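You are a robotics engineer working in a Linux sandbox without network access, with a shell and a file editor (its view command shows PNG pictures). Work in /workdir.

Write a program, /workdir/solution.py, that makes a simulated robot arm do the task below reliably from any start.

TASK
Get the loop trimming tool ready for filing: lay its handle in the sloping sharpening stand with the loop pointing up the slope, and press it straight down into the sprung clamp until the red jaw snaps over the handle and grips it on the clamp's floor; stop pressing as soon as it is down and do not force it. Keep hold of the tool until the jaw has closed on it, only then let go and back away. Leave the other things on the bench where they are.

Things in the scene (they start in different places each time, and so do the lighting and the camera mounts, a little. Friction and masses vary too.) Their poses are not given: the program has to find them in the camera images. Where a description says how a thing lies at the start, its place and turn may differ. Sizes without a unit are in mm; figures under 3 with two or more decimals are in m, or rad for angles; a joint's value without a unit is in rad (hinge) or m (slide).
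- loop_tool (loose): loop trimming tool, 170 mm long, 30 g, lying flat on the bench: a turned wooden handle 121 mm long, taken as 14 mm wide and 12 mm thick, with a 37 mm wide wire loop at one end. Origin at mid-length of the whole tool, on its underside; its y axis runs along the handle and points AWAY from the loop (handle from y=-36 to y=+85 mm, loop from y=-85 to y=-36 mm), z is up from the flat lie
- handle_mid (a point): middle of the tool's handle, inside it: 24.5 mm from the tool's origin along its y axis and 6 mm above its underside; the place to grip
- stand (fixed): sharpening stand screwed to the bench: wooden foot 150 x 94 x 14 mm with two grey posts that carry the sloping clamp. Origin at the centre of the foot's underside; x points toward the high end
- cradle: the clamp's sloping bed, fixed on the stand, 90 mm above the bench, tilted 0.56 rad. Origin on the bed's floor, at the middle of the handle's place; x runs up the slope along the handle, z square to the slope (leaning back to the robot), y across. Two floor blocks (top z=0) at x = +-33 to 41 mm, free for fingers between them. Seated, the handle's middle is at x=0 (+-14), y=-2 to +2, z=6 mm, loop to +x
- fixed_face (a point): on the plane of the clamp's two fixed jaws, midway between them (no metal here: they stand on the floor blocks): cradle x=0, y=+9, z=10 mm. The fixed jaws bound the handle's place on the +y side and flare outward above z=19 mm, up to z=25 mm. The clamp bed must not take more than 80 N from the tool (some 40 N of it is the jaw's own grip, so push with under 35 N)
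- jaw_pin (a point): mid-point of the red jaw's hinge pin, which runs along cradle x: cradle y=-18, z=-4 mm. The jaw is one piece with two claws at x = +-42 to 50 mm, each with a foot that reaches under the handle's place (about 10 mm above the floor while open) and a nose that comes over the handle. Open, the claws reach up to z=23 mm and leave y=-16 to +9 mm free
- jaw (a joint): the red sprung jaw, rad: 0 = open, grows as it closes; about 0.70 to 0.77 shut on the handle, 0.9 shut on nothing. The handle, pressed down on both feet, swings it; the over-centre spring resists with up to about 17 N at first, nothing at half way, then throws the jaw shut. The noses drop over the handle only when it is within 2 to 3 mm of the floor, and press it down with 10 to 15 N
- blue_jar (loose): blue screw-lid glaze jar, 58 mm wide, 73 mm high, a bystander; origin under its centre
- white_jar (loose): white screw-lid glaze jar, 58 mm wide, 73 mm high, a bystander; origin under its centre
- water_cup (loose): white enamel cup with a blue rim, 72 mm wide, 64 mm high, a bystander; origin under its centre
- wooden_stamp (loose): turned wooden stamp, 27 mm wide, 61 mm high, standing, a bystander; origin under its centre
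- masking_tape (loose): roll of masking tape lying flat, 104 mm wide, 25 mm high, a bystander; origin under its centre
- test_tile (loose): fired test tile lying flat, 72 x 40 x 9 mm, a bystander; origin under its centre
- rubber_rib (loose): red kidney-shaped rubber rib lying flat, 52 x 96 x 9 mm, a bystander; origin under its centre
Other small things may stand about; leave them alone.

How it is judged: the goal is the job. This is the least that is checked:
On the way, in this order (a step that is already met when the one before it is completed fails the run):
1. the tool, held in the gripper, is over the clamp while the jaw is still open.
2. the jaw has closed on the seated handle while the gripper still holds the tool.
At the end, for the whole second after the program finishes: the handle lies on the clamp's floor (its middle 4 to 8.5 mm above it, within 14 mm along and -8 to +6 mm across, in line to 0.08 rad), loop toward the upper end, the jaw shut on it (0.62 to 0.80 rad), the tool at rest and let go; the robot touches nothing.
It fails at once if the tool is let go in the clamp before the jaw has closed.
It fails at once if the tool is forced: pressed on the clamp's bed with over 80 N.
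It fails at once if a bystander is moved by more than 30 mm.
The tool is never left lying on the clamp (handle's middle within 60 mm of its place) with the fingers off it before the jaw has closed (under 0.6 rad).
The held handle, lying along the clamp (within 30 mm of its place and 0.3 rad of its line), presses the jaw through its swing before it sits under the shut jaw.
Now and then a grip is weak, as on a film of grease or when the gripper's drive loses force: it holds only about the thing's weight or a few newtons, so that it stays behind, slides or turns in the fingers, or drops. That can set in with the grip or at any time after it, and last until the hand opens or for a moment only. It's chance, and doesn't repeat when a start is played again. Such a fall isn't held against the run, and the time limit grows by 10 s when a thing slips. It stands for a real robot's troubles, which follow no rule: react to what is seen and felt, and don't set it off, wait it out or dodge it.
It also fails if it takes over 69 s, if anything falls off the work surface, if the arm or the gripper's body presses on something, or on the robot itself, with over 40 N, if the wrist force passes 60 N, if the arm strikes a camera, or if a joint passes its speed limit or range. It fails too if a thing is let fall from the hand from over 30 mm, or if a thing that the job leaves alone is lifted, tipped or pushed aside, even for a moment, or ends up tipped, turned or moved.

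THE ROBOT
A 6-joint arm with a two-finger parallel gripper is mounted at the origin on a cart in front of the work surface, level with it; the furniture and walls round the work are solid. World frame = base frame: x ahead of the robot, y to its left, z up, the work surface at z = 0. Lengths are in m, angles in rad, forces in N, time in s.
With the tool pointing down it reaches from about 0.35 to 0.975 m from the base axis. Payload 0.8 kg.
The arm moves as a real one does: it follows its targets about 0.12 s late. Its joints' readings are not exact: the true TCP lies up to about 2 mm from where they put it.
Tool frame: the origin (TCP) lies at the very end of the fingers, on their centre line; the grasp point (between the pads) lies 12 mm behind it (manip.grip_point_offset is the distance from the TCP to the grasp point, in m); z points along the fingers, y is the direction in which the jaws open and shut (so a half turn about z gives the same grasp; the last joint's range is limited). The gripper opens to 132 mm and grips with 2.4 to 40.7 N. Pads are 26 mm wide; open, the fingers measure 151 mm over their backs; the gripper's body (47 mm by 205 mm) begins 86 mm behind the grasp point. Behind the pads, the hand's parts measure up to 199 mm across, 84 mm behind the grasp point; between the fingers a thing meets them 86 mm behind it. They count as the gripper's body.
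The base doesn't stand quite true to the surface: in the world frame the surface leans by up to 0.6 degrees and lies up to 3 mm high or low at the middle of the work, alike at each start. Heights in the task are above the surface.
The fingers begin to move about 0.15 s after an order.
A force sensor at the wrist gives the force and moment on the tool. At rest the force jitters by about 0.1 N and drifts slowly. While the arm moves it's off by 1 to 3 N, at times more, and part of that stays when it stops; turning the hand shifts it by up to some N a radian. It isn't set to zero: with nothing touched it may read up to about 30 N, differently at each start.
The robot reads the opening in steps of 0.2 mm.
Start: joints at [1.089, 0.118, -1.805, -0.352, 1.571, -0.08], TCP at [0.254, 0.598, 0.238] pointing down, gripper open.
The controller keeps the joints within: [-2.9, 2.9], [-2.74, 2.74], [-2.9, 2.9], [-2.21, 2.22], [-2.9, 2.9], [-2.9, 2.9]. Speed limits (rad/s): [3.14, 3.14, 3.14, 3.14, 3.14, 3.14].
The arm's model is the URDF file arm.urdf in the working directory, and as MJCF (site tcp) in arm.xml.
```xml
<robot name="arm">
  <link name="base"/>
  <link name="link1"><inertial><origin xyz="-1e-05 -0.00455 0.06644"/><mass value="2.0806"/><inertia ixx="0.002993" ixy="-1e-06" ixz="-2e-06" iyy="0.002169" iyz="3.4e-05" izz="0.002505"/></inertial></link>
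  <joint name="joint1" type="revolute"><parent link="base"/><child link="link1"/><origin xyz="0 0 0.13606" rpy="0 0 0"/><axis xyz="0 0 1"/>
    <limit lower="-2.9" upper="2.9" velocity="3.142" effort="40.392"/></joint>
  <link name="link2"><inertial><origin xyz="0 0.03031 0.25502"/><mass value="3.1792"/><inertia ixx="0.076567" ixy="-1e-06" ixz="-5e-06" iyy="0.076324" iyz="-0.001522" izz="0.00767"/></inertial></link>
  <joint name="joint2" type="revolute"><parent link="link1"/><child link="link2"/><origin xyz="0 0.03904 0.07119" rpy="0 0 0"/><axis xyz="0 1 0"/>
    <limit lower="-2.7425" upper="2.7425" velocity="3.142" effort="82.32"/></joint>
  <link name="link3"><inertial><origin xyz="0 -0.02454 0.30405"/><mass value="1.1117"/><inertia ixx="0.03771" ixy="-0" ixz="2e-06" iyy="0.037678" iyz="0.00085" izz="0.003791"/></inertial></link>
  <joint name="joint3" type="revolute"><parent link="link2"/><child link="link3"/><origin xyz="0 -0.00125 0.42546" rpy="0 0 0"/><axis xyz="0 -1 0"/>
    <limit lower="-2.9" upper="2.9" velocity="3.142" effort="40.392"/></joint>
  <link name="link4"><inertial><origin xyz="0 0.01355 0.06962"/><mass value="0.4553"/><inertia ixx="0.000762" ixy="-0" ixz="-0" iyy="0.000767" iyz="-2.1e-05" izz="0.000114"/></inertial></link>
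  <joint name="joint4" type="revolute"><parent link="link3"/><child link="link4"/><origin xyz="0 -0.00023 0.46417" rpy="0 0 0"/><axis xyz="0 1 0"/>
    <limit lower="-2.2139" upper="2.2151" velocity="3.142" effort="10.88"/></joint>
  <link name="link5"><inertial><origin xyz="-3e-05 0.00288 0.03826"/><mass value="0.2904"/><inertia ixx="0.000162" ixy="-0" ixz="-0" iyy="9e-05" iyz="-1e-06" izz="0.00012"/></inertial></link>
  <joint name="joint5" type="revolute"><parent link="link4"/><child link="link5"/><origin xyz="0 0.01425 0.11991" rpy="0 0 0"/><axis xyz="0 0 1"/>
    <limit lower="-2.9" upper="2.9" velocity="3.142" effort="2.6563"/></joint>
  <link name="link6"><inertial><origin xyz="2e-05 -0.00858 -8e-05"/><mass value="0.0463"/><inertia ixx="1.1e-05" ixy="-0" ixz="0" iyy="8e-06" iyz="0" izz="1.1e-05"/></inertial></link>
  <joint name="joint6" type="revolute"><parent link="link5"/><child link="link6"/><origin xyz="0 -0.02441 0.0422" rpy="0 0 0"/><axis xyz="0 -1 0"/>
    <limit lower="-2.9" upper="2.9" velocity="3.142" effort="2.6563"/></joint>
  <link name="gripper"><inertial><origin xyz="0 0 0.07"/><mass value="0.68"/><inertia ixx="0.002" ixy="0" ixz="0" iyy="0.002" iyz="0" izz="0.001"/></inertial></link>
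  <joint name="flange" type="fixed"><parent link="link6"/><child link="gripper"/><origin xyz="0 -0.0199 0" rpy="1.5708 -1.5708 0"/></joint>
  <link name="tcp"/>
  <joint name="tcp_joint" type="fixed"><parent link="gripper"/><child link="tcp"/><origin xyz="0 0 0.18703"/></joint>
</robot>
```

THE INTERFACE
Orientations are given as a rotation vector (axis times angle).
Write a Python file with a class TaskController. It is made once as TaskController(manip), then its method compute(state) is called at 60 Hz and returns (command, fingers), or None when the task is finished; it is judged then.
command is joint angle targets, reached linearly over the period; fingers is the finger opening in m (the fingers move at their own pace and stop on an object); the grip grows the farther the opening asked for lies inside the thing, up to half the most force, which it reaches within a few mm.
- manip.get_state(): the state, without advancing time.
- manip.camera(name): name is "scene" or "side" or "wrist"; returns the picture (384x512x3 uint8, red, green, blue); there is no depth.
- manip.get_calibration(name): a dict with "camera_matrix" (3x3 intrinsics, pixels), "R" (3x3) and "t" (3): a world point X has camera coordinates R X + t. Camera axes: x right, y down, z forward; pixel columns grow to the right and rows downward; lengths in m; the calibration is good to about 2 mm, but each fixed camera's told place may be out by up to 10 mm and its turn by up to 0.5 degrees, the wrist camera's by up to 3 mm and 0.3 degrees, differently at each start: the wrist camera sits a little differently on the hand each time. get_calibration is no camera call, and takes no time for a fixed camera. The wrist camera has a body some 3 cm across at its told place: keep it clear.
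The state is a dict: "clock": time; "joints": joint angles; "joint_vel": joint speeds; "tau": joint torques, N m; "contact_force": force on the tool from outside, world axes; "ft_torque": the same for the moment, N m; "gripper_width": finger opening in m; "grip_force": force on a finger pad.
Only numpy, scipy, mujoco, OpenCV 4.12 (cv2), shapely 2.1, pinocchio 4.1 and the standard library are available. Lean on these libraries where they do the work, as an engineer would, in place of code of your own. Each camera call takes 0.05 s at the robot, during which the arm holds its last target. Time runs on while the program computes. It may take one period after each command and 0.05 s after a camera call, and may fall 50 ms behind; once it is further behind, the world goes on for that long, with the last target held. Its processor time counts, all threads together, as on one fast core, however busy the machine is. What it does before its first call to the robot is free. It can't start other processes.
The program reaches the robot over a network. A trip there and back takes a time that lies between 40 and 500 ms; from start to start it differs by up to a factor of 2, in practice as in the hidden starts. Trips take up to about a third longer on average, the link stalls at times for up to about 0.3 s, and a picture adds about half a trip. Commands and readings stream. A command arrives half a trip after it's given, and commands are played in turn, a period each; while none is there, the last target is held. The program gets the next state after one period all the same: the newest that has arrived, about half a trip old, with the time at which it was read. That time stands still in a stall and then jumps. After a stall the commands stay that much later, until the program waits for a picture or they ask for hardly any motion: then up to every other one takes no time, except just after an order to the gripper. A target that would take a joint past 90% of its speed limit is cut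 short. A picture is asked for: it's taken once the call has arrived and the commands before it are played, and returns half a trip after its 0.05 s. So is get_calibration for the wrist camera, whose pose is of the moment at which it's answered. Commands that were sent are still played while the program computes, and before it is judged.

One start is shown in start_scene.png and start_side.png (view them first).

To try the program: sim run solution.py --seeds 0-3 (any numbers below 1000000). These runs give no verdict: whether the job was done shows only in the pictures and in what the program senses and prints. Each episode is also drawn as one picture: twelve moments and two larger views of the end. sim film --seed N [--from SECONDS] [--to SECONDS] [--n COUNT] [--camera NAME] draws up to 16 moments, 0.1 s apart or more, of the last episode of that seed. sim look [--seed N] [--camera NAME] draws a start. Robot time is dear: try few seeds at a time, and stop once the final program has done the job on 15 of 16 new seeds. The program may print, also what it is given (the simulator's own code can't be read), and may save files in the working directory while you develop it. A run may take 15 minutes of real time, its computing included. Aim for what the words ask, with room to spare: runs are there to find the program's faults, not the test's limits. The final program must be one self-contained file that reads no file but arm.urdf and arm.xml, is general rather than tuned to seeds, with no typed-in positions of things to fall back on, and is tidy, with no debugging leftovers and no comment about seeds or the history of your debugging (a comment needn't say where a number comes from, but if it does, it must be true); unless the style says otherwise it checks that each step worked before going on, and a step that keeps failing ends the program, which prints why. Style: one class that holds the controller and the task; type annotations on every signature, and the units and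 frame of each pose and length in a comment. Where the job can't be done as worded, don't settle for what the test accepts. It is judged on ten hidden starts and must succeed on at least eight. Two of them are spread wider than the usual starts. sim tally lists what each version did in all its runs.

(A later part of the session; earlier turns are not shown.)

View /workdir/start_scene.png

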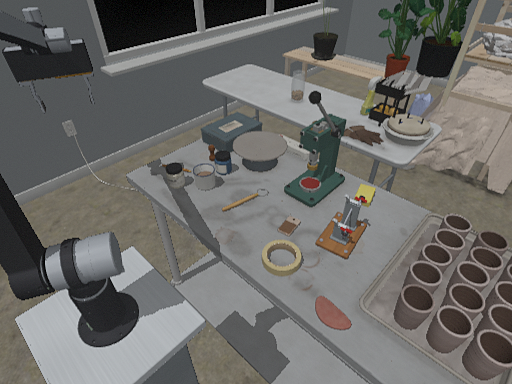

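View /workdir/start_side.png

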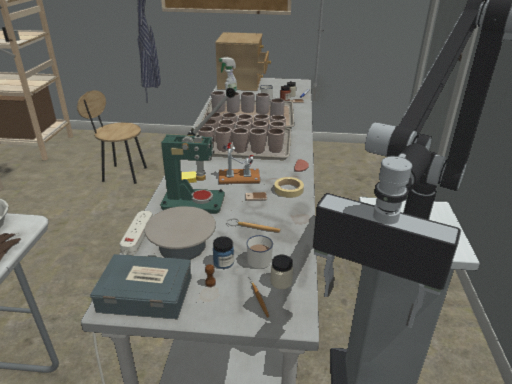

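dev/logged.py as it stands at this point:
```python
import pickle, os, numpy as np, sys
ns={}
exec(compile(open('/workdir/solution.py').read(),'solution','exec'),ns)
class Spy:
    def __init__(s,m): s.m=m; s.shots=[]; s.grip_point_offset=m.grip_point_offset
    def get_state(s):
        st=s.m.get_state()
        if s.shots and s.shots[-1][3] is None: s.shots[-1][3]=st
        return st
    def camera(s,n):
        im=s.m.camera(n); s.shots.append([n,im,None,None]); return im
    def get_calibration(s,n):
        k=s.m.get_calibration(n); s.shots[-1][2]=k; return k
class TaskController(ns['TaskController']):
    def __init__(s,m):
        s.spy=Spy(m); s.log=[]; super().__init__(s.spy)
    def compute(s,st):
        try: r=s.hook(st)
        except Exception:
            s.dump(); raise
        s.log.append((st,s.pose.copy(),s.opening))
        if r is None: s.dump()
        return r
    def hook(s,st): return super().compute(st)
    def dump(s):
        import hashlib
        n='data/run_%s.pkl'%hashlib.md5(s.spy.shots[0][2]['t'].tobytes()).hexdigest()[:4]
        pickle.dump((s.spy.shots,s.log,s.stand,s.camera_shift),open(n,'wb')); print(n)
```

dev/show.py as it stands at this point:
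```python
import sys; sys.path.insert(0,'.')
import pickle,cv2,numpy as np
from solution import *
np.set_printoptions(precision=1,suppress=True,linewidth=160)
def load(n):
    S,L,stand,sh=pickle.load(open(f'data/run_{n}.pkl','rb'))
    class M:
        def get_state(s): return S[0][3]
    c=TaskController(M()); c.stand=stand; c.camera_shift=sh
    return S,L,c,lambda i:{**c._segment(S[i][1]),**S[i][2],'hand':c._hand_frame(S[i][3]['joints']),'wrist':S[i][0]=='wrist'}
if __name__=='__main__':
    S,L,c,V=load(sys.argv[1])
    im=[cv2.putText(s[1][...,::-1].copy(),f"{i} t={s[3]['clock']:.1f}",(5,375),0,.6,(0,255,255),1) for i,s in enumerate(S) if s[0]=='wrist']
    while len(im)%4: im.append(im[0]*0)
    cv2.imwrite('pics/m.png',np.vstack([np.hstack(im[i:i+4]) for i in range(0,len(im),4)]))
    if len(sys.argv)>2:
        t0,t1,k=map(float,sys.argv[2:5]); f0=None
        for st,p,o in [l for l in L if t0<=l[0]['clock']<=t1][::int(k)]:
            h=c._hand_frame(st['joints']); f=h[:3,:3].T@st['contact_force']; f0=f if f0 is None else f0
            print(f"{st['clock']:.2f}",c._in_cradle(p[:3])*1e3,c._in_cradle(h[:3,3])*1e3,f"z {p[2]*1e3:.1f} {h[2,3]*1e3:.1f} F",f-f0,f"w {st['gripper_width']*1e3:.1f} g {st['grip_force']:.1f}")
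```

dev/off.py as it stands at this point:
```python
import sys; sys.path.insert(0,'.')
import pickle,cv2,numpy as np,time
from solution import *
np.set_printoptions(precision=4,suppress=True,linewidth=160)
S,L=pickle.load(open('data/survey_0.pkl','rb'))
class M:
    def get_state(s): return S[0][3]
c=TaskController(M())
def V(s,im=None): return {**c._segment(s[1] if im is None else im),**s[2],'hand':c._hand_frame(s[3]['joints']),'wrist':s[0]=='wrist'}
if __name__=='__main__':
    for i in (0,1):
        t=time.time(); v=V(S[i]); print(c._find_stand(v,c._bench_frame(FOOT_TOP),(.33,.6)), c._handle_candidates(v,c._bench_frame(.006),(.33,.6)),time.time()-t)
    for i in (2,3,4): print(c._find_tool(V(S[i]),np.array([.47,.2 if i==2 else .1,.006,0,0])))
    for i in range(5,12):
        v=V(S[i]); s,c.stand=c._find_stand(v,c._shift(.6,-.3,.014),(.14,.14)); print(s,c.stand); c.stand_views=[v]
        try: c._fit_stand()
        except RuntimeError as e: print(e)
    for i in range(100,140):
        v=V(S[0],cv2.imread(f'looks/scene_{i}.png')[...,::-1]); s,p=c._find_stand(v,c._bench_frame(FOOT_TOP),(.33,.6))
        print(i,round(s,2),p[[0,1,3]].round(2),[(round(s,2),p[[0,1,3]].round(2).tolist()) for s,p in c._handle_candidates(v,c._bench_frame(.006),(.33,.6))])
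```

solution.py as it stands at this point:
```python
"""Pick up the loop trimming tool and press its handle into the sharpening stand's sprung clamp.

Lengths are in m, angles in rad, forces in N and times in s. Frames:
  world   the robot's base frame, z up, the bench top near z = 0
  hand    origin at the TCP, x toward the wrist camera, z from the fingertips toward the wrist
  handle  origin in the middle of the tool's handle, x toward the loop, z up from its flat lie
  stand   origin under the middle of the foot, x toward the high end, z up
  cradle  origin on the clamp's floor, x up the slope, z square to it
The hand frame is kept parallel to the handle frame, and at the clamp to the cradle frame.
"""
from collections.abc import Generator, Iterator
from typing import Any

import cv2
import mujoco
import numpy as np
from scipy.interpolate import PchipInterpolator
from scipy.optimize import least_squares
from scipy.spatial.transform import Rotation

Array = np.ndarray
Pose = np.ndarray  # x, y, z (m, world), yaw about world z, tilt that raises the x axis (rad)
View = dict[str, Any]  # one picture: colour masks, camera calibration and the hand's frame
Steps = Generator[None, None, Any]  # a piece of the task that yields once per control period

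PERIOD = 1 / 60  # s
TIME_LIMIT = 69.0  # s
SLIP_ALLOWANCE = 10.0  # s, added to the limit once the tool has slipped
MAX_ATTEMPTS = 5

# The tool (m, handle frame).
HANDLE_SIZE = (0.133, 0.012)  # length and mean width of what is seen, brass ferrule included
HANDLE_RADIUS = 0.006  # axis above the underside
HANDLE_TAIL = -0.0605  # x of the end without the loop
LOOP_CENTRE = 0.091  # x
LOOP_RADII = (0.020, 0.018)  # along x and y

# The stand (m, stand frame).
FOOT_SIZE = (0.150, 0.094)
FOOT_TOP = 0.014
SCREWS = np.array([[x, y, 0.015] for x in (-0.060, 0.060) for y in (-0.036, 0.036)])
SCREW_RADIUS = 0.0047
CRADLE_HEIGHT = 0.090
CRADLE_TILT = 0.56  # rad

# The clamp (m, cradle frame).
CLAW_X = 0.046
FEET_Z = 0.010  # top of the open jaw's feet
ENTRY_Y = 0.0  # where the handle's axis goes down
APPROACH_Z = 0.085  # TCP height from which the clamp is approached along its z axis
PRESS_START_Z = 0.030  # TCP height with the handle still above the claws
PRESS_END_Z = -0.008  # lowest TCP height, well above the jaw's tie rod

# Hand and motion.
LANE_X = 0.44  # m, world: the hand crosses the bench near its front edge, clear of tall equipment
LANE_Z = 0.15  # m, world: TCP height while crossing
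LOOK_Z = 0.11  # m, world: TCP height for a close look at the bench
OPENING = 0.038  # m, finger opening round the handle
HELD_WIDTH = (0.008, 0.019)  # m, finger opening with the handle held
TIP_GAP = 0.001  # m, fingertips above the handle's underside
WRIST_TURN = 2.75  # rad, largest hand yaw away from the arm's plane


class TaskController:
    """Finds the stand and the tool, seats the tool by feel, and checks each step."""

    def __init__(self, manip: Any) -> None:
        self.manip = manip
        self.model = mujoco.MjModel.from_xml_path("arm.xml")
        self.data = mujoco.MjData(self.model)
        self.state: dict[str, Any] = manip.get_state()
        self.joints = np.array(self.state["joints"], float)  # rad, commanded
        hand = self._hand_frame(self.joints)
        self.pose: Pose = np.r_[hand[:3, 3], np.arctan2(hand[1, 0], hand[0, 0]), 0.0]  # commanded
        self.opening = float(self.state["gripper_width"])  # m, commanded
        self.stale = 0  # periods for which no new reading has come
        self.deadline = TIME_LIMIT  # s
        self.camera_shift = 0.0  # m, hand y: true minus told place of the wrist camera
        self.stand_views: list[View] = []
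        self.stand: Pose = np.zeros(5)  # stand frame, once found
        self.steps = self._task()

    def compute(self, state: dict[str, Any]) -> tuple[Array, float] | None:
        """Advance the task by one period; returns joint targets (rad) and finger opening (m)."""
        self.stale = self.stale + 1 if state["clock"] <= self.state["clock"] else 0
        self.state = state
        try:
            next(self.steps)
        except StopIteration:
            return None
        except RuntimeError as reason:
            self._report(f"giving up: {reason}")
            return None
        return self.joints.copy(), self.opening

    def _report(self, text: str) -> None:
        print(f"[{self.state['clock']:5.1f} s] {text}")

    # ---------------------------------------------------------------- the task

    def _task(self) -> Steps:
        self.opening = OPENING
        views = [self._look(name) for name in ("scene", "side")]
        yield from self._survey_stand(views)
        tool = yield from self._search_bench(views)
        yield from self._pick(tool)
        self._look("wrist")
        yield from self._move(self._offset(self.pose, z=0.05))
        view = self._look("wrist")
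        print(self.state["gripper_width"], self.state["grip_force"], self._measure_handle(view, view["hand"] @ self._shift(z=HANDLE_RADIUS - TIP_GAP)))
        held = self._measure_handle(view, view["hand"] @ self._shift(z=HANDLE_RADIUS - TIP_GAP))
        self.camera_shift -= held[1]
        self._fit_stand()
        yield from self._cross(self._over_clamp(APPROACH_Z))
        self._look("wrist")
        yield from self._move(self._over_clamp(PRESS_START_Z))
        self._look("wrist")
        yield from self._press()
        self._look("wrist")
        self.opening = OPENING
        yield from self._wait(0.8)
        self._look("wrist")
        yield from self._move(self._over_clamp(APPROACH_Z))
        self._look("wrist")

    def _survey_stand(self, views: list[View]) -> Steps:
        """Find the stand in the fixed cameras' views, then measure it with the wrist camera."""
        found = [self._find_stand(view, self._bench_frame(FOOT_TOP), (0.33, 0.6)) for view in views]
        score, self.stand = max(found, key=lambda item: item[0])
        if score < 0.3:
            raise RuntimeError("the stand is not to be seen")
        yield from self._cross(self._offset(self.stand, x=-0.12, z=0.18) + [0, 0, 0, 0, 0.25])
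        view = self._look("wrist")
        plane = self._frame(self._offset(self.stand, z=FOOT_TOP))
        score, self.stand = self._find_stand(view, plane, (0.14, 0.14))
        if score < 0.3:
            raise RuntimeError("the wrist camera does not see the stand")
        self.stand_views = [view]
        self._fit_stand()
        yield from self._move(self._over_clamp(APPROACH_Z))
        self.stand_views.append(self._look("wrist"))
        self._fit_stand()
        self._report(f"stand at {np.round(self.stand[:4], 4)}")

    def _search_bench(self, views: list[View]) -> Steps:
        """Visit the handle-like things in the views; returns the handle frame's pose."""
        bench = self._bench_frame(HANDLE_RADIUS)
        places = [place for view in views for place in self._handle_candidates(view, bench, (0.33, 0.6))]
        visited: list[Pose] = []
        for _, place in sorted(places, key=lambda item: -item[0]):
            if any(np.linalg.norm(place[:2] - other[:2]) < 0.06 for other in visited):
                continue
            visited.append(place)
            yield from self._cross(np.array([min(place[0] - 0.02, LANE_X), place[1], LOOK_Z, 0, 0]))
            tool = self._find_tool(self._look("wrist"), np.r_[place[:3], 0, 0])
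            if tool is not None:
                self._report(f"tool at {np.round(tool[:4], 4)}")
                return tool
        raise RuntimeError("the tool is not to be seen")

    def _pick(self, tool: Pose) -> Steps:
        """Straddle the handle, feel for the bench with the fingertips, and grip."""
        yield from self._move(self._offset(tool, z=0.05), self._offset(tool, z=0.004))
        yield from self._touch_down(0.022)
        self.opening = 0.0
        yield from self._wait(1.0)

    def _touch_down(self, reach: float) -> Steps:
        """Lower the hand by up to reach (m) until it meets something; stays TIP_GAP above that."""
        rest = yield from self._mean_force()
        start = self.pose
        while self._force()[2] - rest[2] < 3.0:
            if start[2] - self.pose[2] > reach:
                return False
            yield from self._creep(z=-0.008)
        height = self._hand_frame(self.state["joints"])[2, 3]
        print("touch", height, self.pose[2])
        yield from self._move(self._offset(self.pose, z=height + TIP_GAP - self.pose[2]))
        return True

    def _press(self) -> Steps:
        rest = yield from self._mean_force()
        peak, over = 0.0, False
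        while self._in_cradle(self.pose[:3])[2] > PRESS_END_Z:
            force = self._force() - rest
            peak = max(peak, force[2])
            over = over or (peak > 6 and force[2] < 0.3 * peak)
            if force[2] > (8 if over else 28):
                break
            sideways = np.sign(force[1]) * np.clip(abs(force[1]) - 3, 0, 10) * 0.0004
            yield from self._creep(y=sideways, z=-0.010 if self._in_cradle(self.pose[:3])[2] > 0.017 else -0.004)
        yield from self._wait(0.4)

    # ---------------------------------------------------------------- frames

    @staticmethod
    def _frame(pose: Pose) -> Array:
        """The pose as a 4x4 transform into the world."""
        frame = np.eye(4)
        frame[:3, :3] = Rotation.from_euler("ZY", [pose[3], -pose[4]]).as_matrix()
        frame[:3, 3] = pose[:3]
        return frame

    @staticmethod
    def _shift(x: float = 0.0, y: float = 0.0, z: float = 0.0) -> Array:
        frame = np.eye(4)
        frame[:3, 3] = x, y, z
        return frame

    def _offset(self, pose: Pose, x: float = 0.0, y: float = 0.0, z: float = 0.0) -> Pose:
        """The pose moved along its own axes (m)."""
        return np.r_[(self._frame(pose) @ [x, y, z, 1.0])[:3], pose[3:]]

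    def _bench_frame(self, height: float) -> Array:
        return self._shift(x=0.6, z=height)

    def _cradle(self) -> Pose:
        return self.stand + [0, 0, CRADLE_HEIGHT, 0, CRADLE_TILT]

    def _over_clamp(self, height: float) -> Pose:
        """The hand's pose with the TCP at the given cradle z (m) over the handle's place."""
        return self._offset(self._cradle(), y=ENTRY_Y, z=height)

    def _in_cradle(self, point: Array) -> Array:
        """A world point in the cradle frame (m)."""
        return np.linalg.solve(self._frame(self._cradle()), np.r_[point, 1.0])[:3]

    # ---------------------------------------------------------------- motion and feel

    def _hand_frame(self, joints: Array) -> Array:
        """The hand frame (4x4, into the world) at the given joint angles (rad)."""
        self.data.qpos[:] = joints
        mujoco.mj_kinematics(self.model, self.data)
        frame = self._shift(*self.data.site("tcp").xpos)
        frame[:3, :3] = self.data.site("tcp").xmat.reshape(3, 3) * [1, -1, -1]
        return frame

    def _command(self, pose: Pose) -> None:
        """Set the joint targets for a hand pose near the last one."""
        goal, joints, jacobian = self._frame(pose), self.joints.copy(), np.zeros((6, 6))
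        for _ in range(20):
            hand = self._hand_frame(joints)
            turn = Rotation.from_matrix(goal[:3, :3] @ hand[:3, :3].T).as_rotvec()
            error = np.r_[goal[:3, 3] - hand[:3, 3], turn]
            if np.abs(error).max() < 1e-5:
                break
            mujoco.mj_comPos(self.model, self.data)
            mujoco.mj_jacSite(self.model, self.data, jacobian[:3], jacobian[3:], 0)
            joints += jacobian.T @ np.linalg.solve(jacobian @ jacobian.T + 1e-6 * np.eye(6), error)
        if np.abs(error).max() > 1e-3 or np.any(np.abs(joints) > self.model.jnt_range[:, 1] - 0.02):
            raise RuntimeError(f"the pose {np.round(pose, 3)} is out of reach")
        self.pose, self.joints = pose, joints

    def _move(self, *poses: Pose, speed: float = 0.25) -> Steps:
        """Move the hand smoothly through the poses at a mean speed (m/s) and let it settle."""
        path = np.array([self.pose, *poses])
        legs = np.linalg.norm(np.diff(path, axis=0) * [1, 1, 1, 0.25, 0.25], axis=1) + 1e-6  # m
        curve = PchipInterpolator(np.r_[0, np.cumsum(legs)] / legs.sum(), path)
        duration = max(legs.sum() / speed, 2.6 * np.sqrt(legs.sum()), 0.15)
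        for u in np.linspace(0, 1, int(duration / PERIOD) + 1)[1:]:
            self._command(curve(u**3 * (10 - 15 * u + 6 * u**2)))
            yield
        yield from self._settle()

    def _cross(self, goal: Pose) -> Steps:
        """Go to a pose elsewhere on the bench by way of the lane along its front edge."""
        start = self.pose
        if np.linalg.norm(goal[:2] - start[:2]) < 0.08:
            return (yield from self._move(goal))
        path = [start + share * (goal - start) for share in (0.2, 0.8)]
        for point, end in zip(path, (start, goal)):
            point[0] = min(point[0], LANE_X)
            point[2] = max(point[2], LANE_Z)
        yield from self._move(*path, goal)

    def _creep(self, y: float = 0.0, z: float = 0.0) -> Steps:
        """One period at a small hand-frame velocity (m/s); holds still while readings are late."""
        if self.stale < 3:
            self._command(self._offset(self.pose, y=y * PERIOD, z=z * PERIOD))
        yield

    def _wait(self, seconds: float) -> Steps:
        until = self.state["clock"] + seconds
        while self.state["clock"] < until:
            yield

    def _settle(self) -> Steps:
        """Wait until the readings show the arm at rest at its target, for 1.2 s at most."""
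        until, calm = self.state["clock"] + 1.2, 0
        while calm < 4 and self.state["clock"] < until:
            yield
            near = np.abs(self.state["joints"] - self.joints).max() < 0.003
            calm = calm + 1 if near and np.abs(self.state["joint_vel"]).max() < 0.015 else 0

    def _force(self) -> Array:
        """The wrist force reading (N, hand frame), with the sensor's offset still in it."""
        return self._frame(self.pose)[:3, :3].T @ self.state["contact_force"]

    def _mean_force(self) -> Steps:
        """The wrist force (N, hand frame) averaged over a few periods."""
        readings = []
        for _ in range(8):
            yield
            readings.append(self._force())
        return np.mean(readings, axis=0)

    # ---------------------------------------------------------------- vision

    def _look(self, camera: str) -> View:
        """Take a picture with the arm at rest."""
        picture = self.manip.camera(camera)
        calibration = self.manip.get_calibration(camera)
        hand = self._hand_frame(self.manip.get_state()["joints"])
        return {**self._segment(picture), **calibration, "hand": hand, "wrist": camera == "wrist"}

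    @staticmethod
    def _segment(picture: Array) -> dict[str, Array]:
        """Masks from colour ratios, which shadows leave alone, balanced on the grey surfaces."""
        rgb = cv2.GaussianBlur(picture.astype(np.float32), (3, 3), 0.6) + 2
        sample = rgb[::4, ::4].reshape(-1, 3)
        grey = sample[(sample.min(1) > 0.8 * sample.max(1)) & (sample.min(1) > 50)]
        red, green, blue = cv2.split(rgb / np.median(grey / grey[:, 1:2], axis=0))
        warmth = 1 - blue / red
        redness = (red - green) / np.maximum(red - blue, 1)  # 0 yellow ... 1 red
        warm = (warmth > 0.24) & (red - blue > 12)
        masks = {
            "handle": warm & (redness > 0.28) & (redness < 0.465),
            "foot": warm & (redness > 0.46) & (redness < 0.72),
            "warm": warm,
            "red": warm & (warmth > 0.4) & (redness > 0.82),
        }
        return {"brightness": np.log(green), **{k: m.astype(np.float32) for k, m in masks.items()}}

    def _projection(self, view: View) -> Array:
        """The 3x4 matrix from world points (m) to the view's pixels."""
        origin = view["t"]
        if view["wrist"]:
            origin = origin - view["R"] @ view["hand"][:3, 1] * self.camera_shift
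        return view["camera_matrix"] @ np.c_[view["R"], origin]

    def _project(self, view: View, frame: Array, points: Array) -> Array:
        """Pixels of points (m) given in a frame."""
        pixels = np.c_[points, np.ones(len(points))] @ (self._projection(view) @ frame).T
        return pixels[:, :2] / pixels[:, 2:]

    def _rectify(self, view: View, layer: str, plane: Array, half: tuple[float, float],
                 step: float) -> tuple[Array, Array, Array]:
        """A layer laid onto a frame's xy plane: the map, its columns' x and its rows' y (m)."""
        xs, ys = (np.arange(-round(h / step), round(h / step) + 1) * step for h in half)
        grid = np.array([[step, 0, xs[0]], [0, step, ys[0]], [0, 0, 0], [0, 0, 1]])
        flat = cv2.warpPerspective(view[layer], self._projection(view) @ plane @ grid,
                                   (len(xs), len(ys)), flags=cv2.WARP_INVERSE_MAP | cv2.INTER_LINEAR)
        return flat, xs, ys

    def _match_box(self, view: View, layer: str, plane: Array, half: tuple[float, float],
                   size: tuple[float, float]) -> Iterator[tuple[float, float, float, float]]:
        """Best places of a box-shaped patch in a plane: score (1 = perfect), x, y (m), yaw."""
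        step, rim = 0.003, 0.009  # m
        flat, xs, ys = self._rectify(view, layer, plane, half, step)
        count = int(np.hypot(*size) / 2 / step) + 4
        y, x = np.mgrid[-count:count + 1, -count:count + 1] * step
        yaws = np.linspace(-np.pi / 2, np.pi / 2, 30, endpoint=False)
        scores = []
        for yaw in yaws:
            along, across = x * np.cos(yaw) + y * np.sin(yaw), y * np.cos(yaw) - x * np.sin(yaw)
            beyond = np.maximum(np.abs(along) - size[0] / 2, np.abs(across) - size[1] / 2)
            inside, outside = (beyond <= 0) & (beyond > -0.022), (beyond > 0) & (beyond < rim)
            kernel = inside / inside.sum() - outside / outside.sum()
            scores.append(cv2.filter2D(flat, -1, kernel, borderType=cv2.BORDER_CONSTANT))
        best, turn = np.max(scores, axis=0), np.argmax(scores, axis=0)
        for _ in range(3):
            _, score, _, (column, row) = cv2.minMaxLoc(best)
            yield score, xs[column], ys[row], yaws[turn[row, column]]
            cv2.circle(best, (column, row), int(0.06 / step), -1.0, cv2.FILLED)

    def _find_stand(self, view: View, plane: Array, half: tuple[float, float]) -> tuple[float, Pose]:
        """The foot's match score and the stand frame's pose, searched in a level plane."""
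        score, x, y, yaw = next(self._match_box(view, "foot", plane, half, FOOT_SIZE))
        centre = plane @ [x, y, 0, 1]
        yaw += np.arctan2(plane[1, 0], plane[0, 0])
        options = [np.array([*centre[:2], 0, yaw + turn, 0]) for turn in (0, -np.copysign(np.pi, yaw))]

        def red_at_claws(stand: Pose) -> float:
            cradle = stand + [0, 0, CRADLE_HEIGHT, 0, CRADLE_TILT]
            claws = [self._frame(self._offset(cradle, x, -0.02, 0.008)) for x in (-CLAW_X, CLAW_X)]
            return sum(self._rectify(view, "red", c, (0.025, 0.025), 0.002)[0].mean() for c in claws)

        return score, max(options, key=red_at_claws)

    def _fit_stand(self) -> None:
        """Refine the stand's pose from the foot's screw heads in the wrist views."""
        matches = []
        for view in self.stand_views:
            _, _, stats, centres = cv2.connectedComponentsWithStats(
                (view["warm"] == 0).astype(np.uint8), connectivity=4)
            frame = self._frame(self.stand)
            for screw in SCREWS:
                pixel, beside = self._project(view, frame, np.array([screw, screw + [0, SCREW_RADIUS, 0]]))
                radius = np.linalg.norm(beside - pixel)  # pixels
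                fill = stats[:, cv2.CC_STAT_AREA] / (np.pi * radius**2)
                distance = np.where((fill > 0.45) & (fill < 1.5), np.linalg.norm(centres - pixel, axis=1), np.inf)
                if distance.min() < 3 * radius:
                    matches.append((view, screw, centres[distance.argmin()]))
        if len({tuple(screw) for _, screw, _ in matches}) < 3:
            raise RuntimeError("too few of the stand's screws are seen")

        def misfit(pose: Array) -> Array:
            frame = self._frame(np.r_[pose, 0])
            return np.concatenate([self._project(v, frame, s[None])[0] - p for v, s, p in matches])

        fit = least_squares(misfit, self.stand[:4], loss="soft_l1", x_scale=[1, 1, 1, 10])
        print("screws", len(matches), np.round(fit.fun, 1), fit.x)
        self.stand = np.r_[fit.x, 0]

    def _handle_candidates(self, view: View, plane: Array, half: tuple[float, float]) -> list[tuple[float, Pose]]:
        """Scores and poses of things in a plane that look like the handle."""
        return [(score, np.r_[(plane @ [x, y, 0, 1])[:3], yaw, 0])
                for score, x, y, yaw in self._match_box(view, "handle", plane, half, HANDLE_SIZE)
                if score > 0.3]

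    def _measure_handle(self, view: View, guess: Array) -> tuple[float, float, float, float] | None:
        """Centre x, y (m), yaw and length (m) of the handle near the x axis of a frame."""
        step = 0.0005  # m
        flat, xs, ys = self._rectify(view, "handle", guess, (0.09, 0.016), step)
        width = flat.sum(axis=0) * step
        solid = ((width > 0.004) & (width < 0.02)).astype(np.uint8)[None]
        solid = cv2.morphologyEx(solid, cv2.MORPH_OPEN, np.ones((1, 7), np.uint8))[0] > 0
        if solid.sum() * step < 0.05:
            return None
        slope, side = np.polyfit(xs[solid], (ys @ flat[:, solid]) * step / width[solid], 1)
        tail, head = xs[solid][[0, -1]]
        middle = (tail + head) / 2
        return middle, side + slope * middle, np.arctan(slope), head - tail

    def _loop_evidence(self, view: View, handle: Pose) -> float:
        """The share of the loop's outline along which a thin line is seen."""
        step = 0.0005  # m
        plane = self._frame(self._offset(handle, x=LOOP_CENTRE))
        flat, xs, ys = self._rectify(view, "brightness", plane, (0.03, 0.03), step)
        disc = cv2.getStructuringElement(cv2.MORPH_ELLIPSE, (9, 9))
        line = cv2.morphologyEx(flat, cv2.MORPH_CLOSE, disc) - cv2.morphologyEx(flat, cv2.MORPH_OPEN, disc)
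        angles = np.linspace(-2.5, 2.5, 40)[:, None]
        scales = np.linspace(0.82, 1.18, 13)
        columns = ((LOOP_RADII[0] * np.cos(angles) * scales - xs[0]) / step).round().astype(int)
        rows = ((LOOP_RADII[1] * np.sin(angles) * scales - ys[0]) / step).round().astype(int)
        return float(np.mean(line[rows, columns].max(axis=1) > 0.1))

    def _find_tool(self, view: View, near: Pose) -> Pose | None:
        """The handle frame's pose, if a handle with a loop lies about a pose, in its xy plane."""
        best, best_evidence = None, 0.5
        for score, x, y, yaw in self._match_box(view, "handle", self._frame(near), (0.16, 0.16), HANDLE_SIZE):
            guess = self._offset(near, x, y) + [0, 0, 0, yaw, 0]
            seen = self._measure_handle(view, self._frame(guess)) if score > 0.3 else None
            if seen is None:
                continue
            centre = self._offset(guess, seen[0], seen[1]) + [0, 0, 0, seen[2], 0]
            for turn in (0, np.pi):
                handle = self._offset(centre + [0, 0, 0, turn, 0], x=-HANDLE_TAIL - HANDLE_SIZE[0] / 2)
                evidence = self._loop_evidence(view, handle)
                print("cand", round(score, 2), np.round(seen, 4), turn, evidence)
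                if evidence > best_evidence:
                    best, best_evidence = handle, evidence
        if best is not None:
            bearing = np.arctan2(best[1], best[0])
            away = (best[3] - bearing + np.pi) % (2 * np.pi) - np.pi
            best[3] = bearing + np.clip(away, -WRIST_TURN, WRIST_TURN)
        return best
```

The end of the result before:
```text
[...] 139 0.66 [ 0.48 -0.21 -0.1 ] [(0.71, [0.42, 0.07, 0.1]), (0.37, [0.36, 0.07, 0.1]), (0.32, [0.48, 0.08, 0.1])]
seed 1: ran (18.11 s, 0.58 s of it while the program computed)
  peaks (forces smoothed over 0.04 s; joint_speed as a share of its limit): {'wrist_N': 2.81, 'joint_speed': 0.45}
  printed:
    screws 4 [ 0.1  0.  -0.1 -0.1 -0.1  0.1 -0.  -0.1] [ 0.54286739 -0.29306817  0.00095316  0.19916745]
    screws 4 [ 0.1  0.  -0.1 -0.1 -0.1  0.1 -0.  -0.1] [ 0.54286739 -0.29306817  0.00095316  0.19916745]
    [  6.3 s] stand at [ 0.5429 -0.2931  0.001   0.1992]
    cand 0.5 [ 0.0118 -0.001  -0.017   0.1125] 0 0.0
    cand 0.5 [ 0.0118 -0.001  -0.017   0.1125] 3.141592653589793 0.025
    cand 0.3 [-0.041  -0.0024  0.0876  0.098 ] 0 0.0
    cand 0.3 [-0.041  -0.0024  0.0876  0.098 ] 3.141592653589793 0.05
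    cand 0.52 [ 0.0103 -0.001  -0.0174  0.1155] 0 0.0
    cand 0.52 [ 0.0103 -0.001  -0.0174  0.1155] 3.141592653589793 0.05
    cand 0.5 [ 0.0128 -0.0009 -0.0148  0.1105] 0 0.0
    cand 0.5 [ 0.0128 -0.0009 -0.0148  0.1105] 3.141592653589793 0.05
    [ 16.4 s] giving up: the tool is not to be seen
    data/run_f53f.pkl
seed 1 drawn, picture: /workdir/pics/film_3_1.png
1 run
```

```bash
cd /workdir; python dev/show.py f53f; cat > dev/o3.py <<'E'
exec(open('dev/show.py').read().split("if __name__")[0])
S,L,c,V=load(sys.argv[1]); out=[]
for i in map(int,sys.argv[2:]):
    v=V(i); out.append(np.vstack([S[i][1][...,::-1],(np.dstack([v['warm'],v['foot'],v['handle']])*255).astype(np.uint8)]))
    if i<2: print(c._handle_candidates(v,c._bench_frame(.006),(.33,.6)))
cv2.imwrite('pics/m2.png',np.hstack(out))
E
python dev/o3.py f53f 0 1 4
```

View /workdir/pics/m.png

View /workdir/pics/m2.png

```text
[(0.7522178888320923, array([0.5, 0.1, 0. , 0. , 0. ])), (0.34249216318130493, array([0.5, 0.1, 0. , 0. , 0. ])), (0.33529365062713623, array([0.6, 0.1, 0. , 0. , 0. ]))]
[(0.41157984733581543, array([ 0.3, -0.1,  0. ,  1.2,  0. ])), (0.3055044710636139, array([ 0.4, -0.1,  0. , -1.6,  0. ]))]
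```

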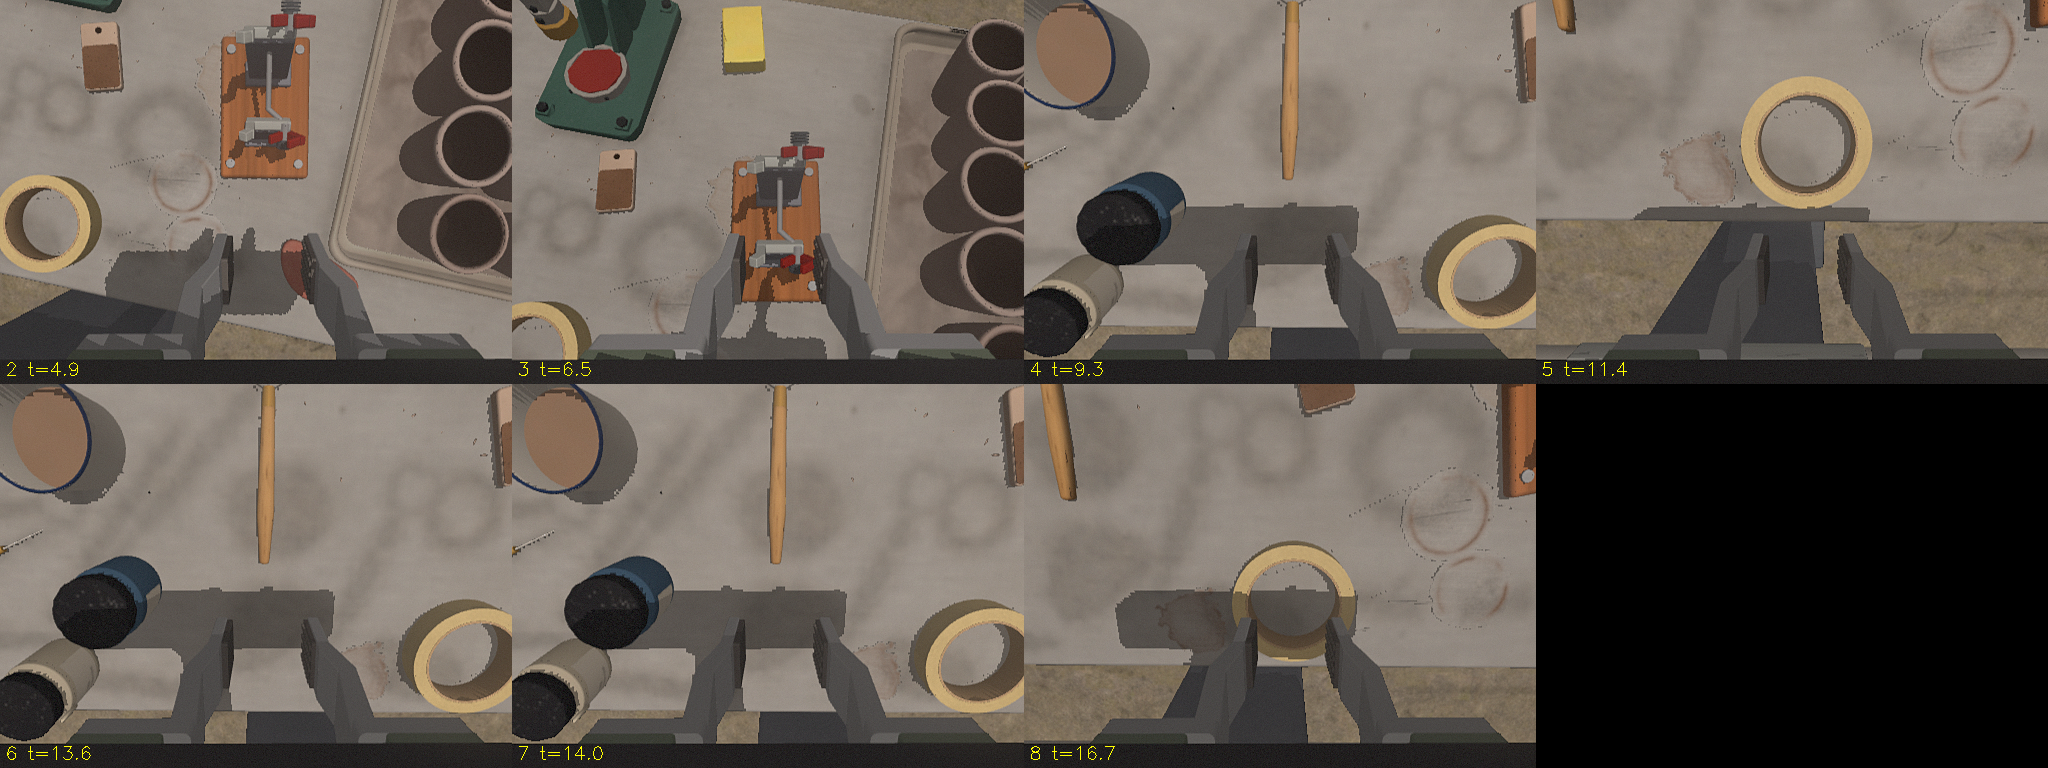

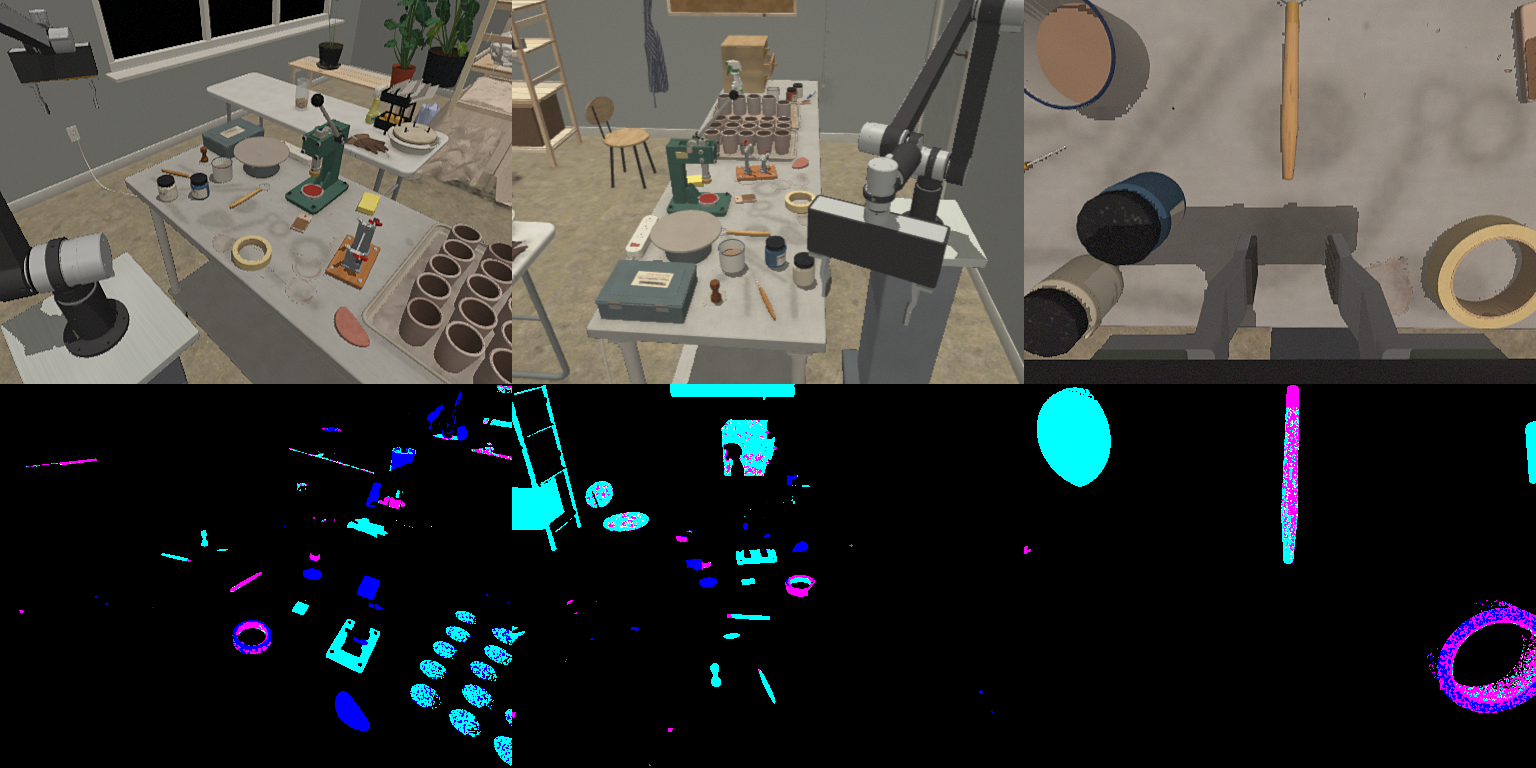

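```bash
cd /workdir; cat > dev/o4.py <<'E'
exec(open('dev/show.py').read().split("if __name__")[0])
np.set_printoptions(precision=4)
S,L,c,V=load('f53f')
for i in (2,3):
    v=V(i); print(c._project(v,c._frame(c.stand),SCREWS)); _,_,st,ce=cv2.connectedComponentsWithStats((v['warm']==0).astype(np.uint8),connectivity=4); print([(a,b.round(1)) for a,b in zip(st[:,4],ce) if 20<a<200])
    print(np.linalg.solve(v['hand'],np.r_[-v['R'].T@v['t'],1]))
def ch(im):
    rgb=cv2.GaussianBlur(im.astype(np.float32),(3,3),.6)+2; sample=rgb[::4,::4].reshape(-1,3)
    grey=sample[(sample.min(1)>0.8*sample.max(1))&(sample.min(1)>50)]; wb=np.median(grey/grey[:,1:2],axis=0)
    r,g,b=cv2.split(rgb/wb); return 1-b/r,(r-g)/np.maximum(r-b,1),wb
def q(im,u0,u1,v0,v1):
    w,h,wb=ch(im); w=w[v0:v1,u0:u1]; h=h[v0:v1,u0:u1]; print(wb,np.median(w[w>.24]),np.percentile(h[w>.24],[5,25,50,75,95]))
q(S[2][1],220,240,50,170);q(S[3][1],220,240,170,230);q(S[4][1],250,280,30,180);q(S[4][1],250,280,0,20); q(S[1][1],210,260,228,238);q(S[1][1],225,265,170,180)
S=pickle.load(open('data/survey_0.pkl','rb'))[0]
q(S[6][1],230,250,110,150);q(S[6][1],230,250,170,200);q(S[3][1],300,330,110,170);q(S[3][1],300,330,175,220)
E
python dev/o4.py
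```

```text
[[297.9186 163.5854]
 [229.9819 162.878 ]
 [299.4303  49.1126]
 [230.9097  48.404 ]]
[(np.int32(76), array([230.9,  48.5])), (np.int32(72), array([299.5,  49. ])), (np.int32(70), array([230. , 162.9])), (np.int32(71), array([297.8, 163.6]))]
[0.0772 0.0042 0.1669 1.    ]
[[301.5506 285.5517]
 [228.2042 285.5341]
 [297.6425 171.2166]
 [231.3401 171.2009]]
[]
[0.0772 0.0042 0.1669 1.    ]
[1.0662 1.     0.9368] 0.5131937 [0.5932 0.6034 0.6114 0.6212 0.644 ]
[1.0662 1.     0.9352] 0.52918243 [0.5821 0.5952 0.6033 0.6129 0.6358]
[1.0667 1.     0.9345] 0.42504826 [0.4421 0.4529 0.4604 0.4695 0.4892]
[1.0667 1.     0.9345] 0.4775176 [0.369  0.3794 0.3865 0.395  0.4068]
[1.0025 1.     0.9332] 0.43378738 [0.4242 0.4814 0.4895 0.5048 0.5287]
[1.0025 1.     0.9332] 0.5385319 [0.6078 0.6142 0.6201 0.6315 0.6591]
[1.0227 1.     0.9778] 0.54901636 [0.5524 0.5644 0.5714 0.579  0.5962]
[1.0227 1.     0.9778] 0.5019649 [0.5318 0.5546 0.5713 0.5879 0.6164]
[1.0209 1.     0.9796] 0.46009344 [0.4283 0.4373 0.4439 0.4522 0.4686]
[1.0209 1.     0.9796] 0.43055645 [0.415  0.4337 0.4472 0.4615 0.4839]
```

```bash
cd /workdir; python dev/o3.py f53f 2 3; python -c "
import cv2;a=cv2.imread('pics/m2.png');cv2.imwrite('pics/m2.png',cv2.resize(cv2.hconcat([a[120:320,700:860],a[504:704,700:860]]),None,fx=4,fy=4,interpolation=0))"
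```

View /workdir/pics/m2.png

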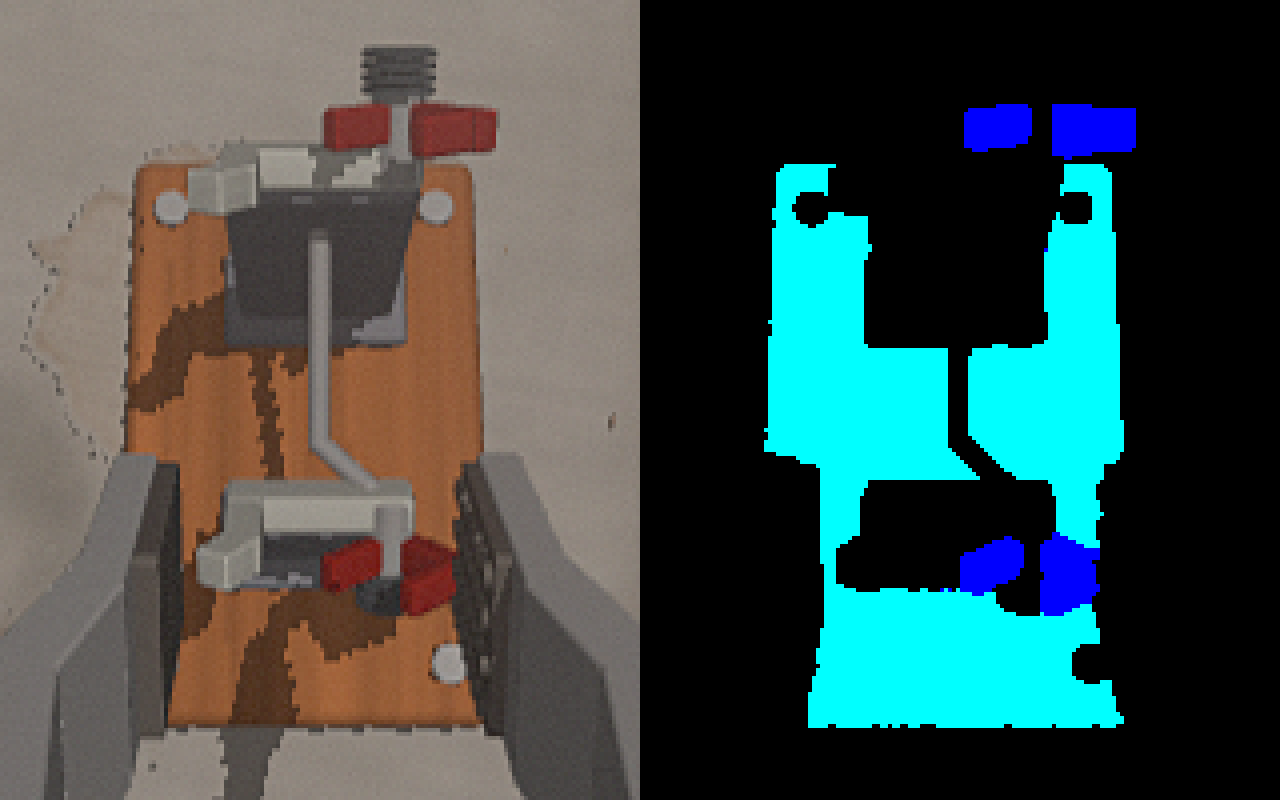

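```bash
cd /workdir; python - <<'E'
s=open('solution.py').read()
def rep(a,b):
    global s
    assert a in s,a
    s=s.replace(a,b)
rep('''        self.opening = OPENING
        views =''','''        self.opening = WIDE_OPENING
        views =''')
rep("LOOK_Z = 0.11  # m, world: TCP height for a close look at the bench\n","WIDE_OPENING = 0.11  # m, finger opening that leaves the wrist camera's view free\n")
rep('''        yield from self._cross(self._offset(self.stand, x=-0.12, z=0.18) + [0, 0, 0, 0, 0.25])
        view = self._look("wrist")
        plane = self._frame(self._offset(self.stand, z=FOOT_TOP))
        score, self.stand = self._find_stand(view, plane, (0.14, 0.14))
        if score < 0.3:
            raise RuntimeError("the wrist camera does not see the stand")
        self.stand_views = [view]
        self._fit_stand()
        yield from self._move(self._over_clamp(APPROACH_Z))
        self.stand_views.append(self._look("wrist"))
        self._fit_stand()
        self._report(f"stand at {np.round(self.stand[:4], 4)}")
''','''        for back, height, tilt in ((0.115, 0.175, 0.3), (0.13, 0.155, 0.5), (0.10, 0.18, 0.2)):
            yield from self._cross(self._offset(self.stand, x=-back, z=height) + [0, 0, 0, 0, tilt])
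            view = self._look("wrist")
            plane = self._frame(self._offset(self.stand, z=FOOT_TOP))
            score, stand = self._find_stand(view, plane, (0.12, 0.12))
            if score > 0.4:
                self.stand = stand
                self.screws += self._find_screws(view)
            if len({tuple(screw) for _, screw, _ in self.screws}) == len(SCREWS):
                break
        self._fit_stand()
        self._report(f"stand at {np.round(self.stand[:4], 4)}")
''')
rep("        self.stand_views: list[View] = []\n","""        self.foot_redness: dict[str, float] = {}  # how each camera shows the stand's wood
        self.screws: list[tuple[View, Array, Array]] = []  # view, point (m, stand frame), pixel
""")
rep("if score < 0.3:\n            raise RuntimeError(\"the stand is not","if score < 0.4:\n            raise RuntimeError(\"the stand is not")
rep("np.array([min(place[0] - 0.02, LANE_X), place[1], LOOK_Z, 0, 0])","np.array([np.clip(place[0] - 0.065, 0.34, 0.48), place[1], LANE_Z, 0, 0.15])")
rep('''        yield from self._move(self._offset(tool, z=0.05), self''','''        self.opening = OPENING
        yield from self._move(self._offset(tool, z=0.08), self''')
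rep('''"wrist": camera == "wrist"}''','''"camera": camera}''')
rep('if view["wrist"]:','if view["camera"] == "wrist":')
rep('''            "handle": warm & (redness > 0.28) & (redness < 0.465),
''','')
rep('(redness > 0.46) & (redness < 0.72)','(redness > 0.44) & (redness < 0.75)')
rep('''        return {"brightness": np.log(green), **{k: m.astype(np.float32) for k, m in masks.items()}}
''','''        layers = {"brightness": np.log(green), "redness": redness, **masks}
        return {name: layer.astype(np.float32) for name, layer in layers.items()}

    def _layer(self, view: View, name: str) -> Array:
        """A layer of the view. The handle is told from other wood by being yellower than the foot."""
        if name != "handle":
            return view[name]
        yellower = self.foot_redness.get(view["camera"], 0.6) - view["redness"]
        return view["warm"] * ((yellower > 0.06) & (yellower < 0.28))
''')
rep('''cv2.warpPerspective(view[layer], self''','''cv2.warpPerspective(self._layer(view, layer), self''')
rep('''
        def red_at_claws''','''        foot = self._frame(options[0] + [0, 0, FOOT_TOP, 0, 0])
        wood, redness = (self._rectify(view, name, foot, (0.07, 0.04), 0.002)[0] for name in ("foot", "redness"))
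        if score > 0.4:
            self.foot_redness[view["camera"]] = float(np.median(redness[wood > 0.5]))

        def red_at_claws''')
a=s.index('    def _fit_stand'); b=s.index('    def _handle_candidates')
s=s[:a]+'''    def _find_screws(self, view: View) -> list[tuple[View, Array, Array]]:
        """The screw heads that show as whole holes in the foot's wood, near where they are expected."""
        _, _, stats, centres = cv2.connectedComponentsWithStats(np.uint8(view["warm"] == 0), connectivity=4)
        found = []
        for screw in SCREWS:
            pixel, beside = self._project(view, self._frame(self.stand), screw + [[0, 0, 0], [0, SCREW_RADIUS, 0]])
            radius = np.linalg.norm(beside - pixel)  # pixels
            fill = stats[:, cv2.CC_STAT_AREA] / (np.pi * radius**2)
            distance = np.where((fill > 0.6) & (fill < 1.4), np.linalg.norm(centres - pixel, axis=1), np.inf)
            if distance.min() < 3 * radius:
                found.append((view, screw, centres[distance.argmin()]))
        return found

    def _fit_stand(self) -> None:
        """Fit the stand's pose to the screw heads seen by the wrist camera."""
        if len({tuple(screw) for _, screw, _ in self.screws}) < 3:
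            raise RuntimeError("too few of the stand's screws are seen")

        def misfit(pose: Array) -> Array:
            frame = self._frame(np.r_[pose, 0])
            return np.concatenate([self._project(v, frame, s[None])[0] - p for v, s, p in self.screws])

        fit = least_squares(misfit, self.stand[:4], loss="soft_l1", x_scale=[1, 1, 1, 10])
        print("screws", len(self.screws), np.round(fit.fun, 1), fit.x)
        self.stand = np.r_[fit.x, 0]

'''+s[b:]
rep("                if score > 0.3]","                if score > 0.42]")
rep("if score > 0.3 else None","if score > 0.42 else None")
open('solution.py','w').write(s)
E
sed -i "s/'wrist':S\[i\]\[0\]=='wrist'/'camera':S[i][0]/" dev/show.py; sed -i "s/'wrist':s\[0\]=='wrist'/'camera':s[0]/" dev/off.py
sim run dev/logged.py --seeds 1
```

```text
seed 1: ran (30.67 s, 0.57 s of it while the program computed)
  peaks (forces smoothed over 0.04 s; joint_speed as a share of its limit): {'wrist_N': 8.48, 'joint_speed': 0.48}
  printed:
    screws 4 [ 0.1 -0.2 -0.1  0.2 -0.1  0.1  0.1 -0.1] [ 0.54278414 -0.29301129  0.00089306  0.20028813]
    [  4.6 s] stand at [ 0.5428 -0.293   0.0009  0.2003]
    cand 0.78 [ 0.0008 -0.0005 -0.0261  0.1335] 0 1.0
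    cand 0.78 [ 0.0008 -0.0005 -0.0261  0.1335] 3.141592653589793 0.025
    [  7.5 s] tool at [ 0.5198  0.0897  0.006  -0.0261]
    touch -0.0011004253391516117 -0.0030666666666666655
    0.014049 20.339373350143433 (np.float64(0.004749999999999997), np.float64(0.0007901304761284565), np.float64(0.004118737136728645), np.float64(0.1375))
    screws 4 [ 0.1 -0.2 -0.1  0.2 -0.1  0.1  0.1 -0.1] [ 0.54294857 -0.29378412  0.00089307  0.20028813]
    data/run_f53f.pkl
seed 1 drawn, picture: /workdir/pics/film_4_1.png
1 run
```

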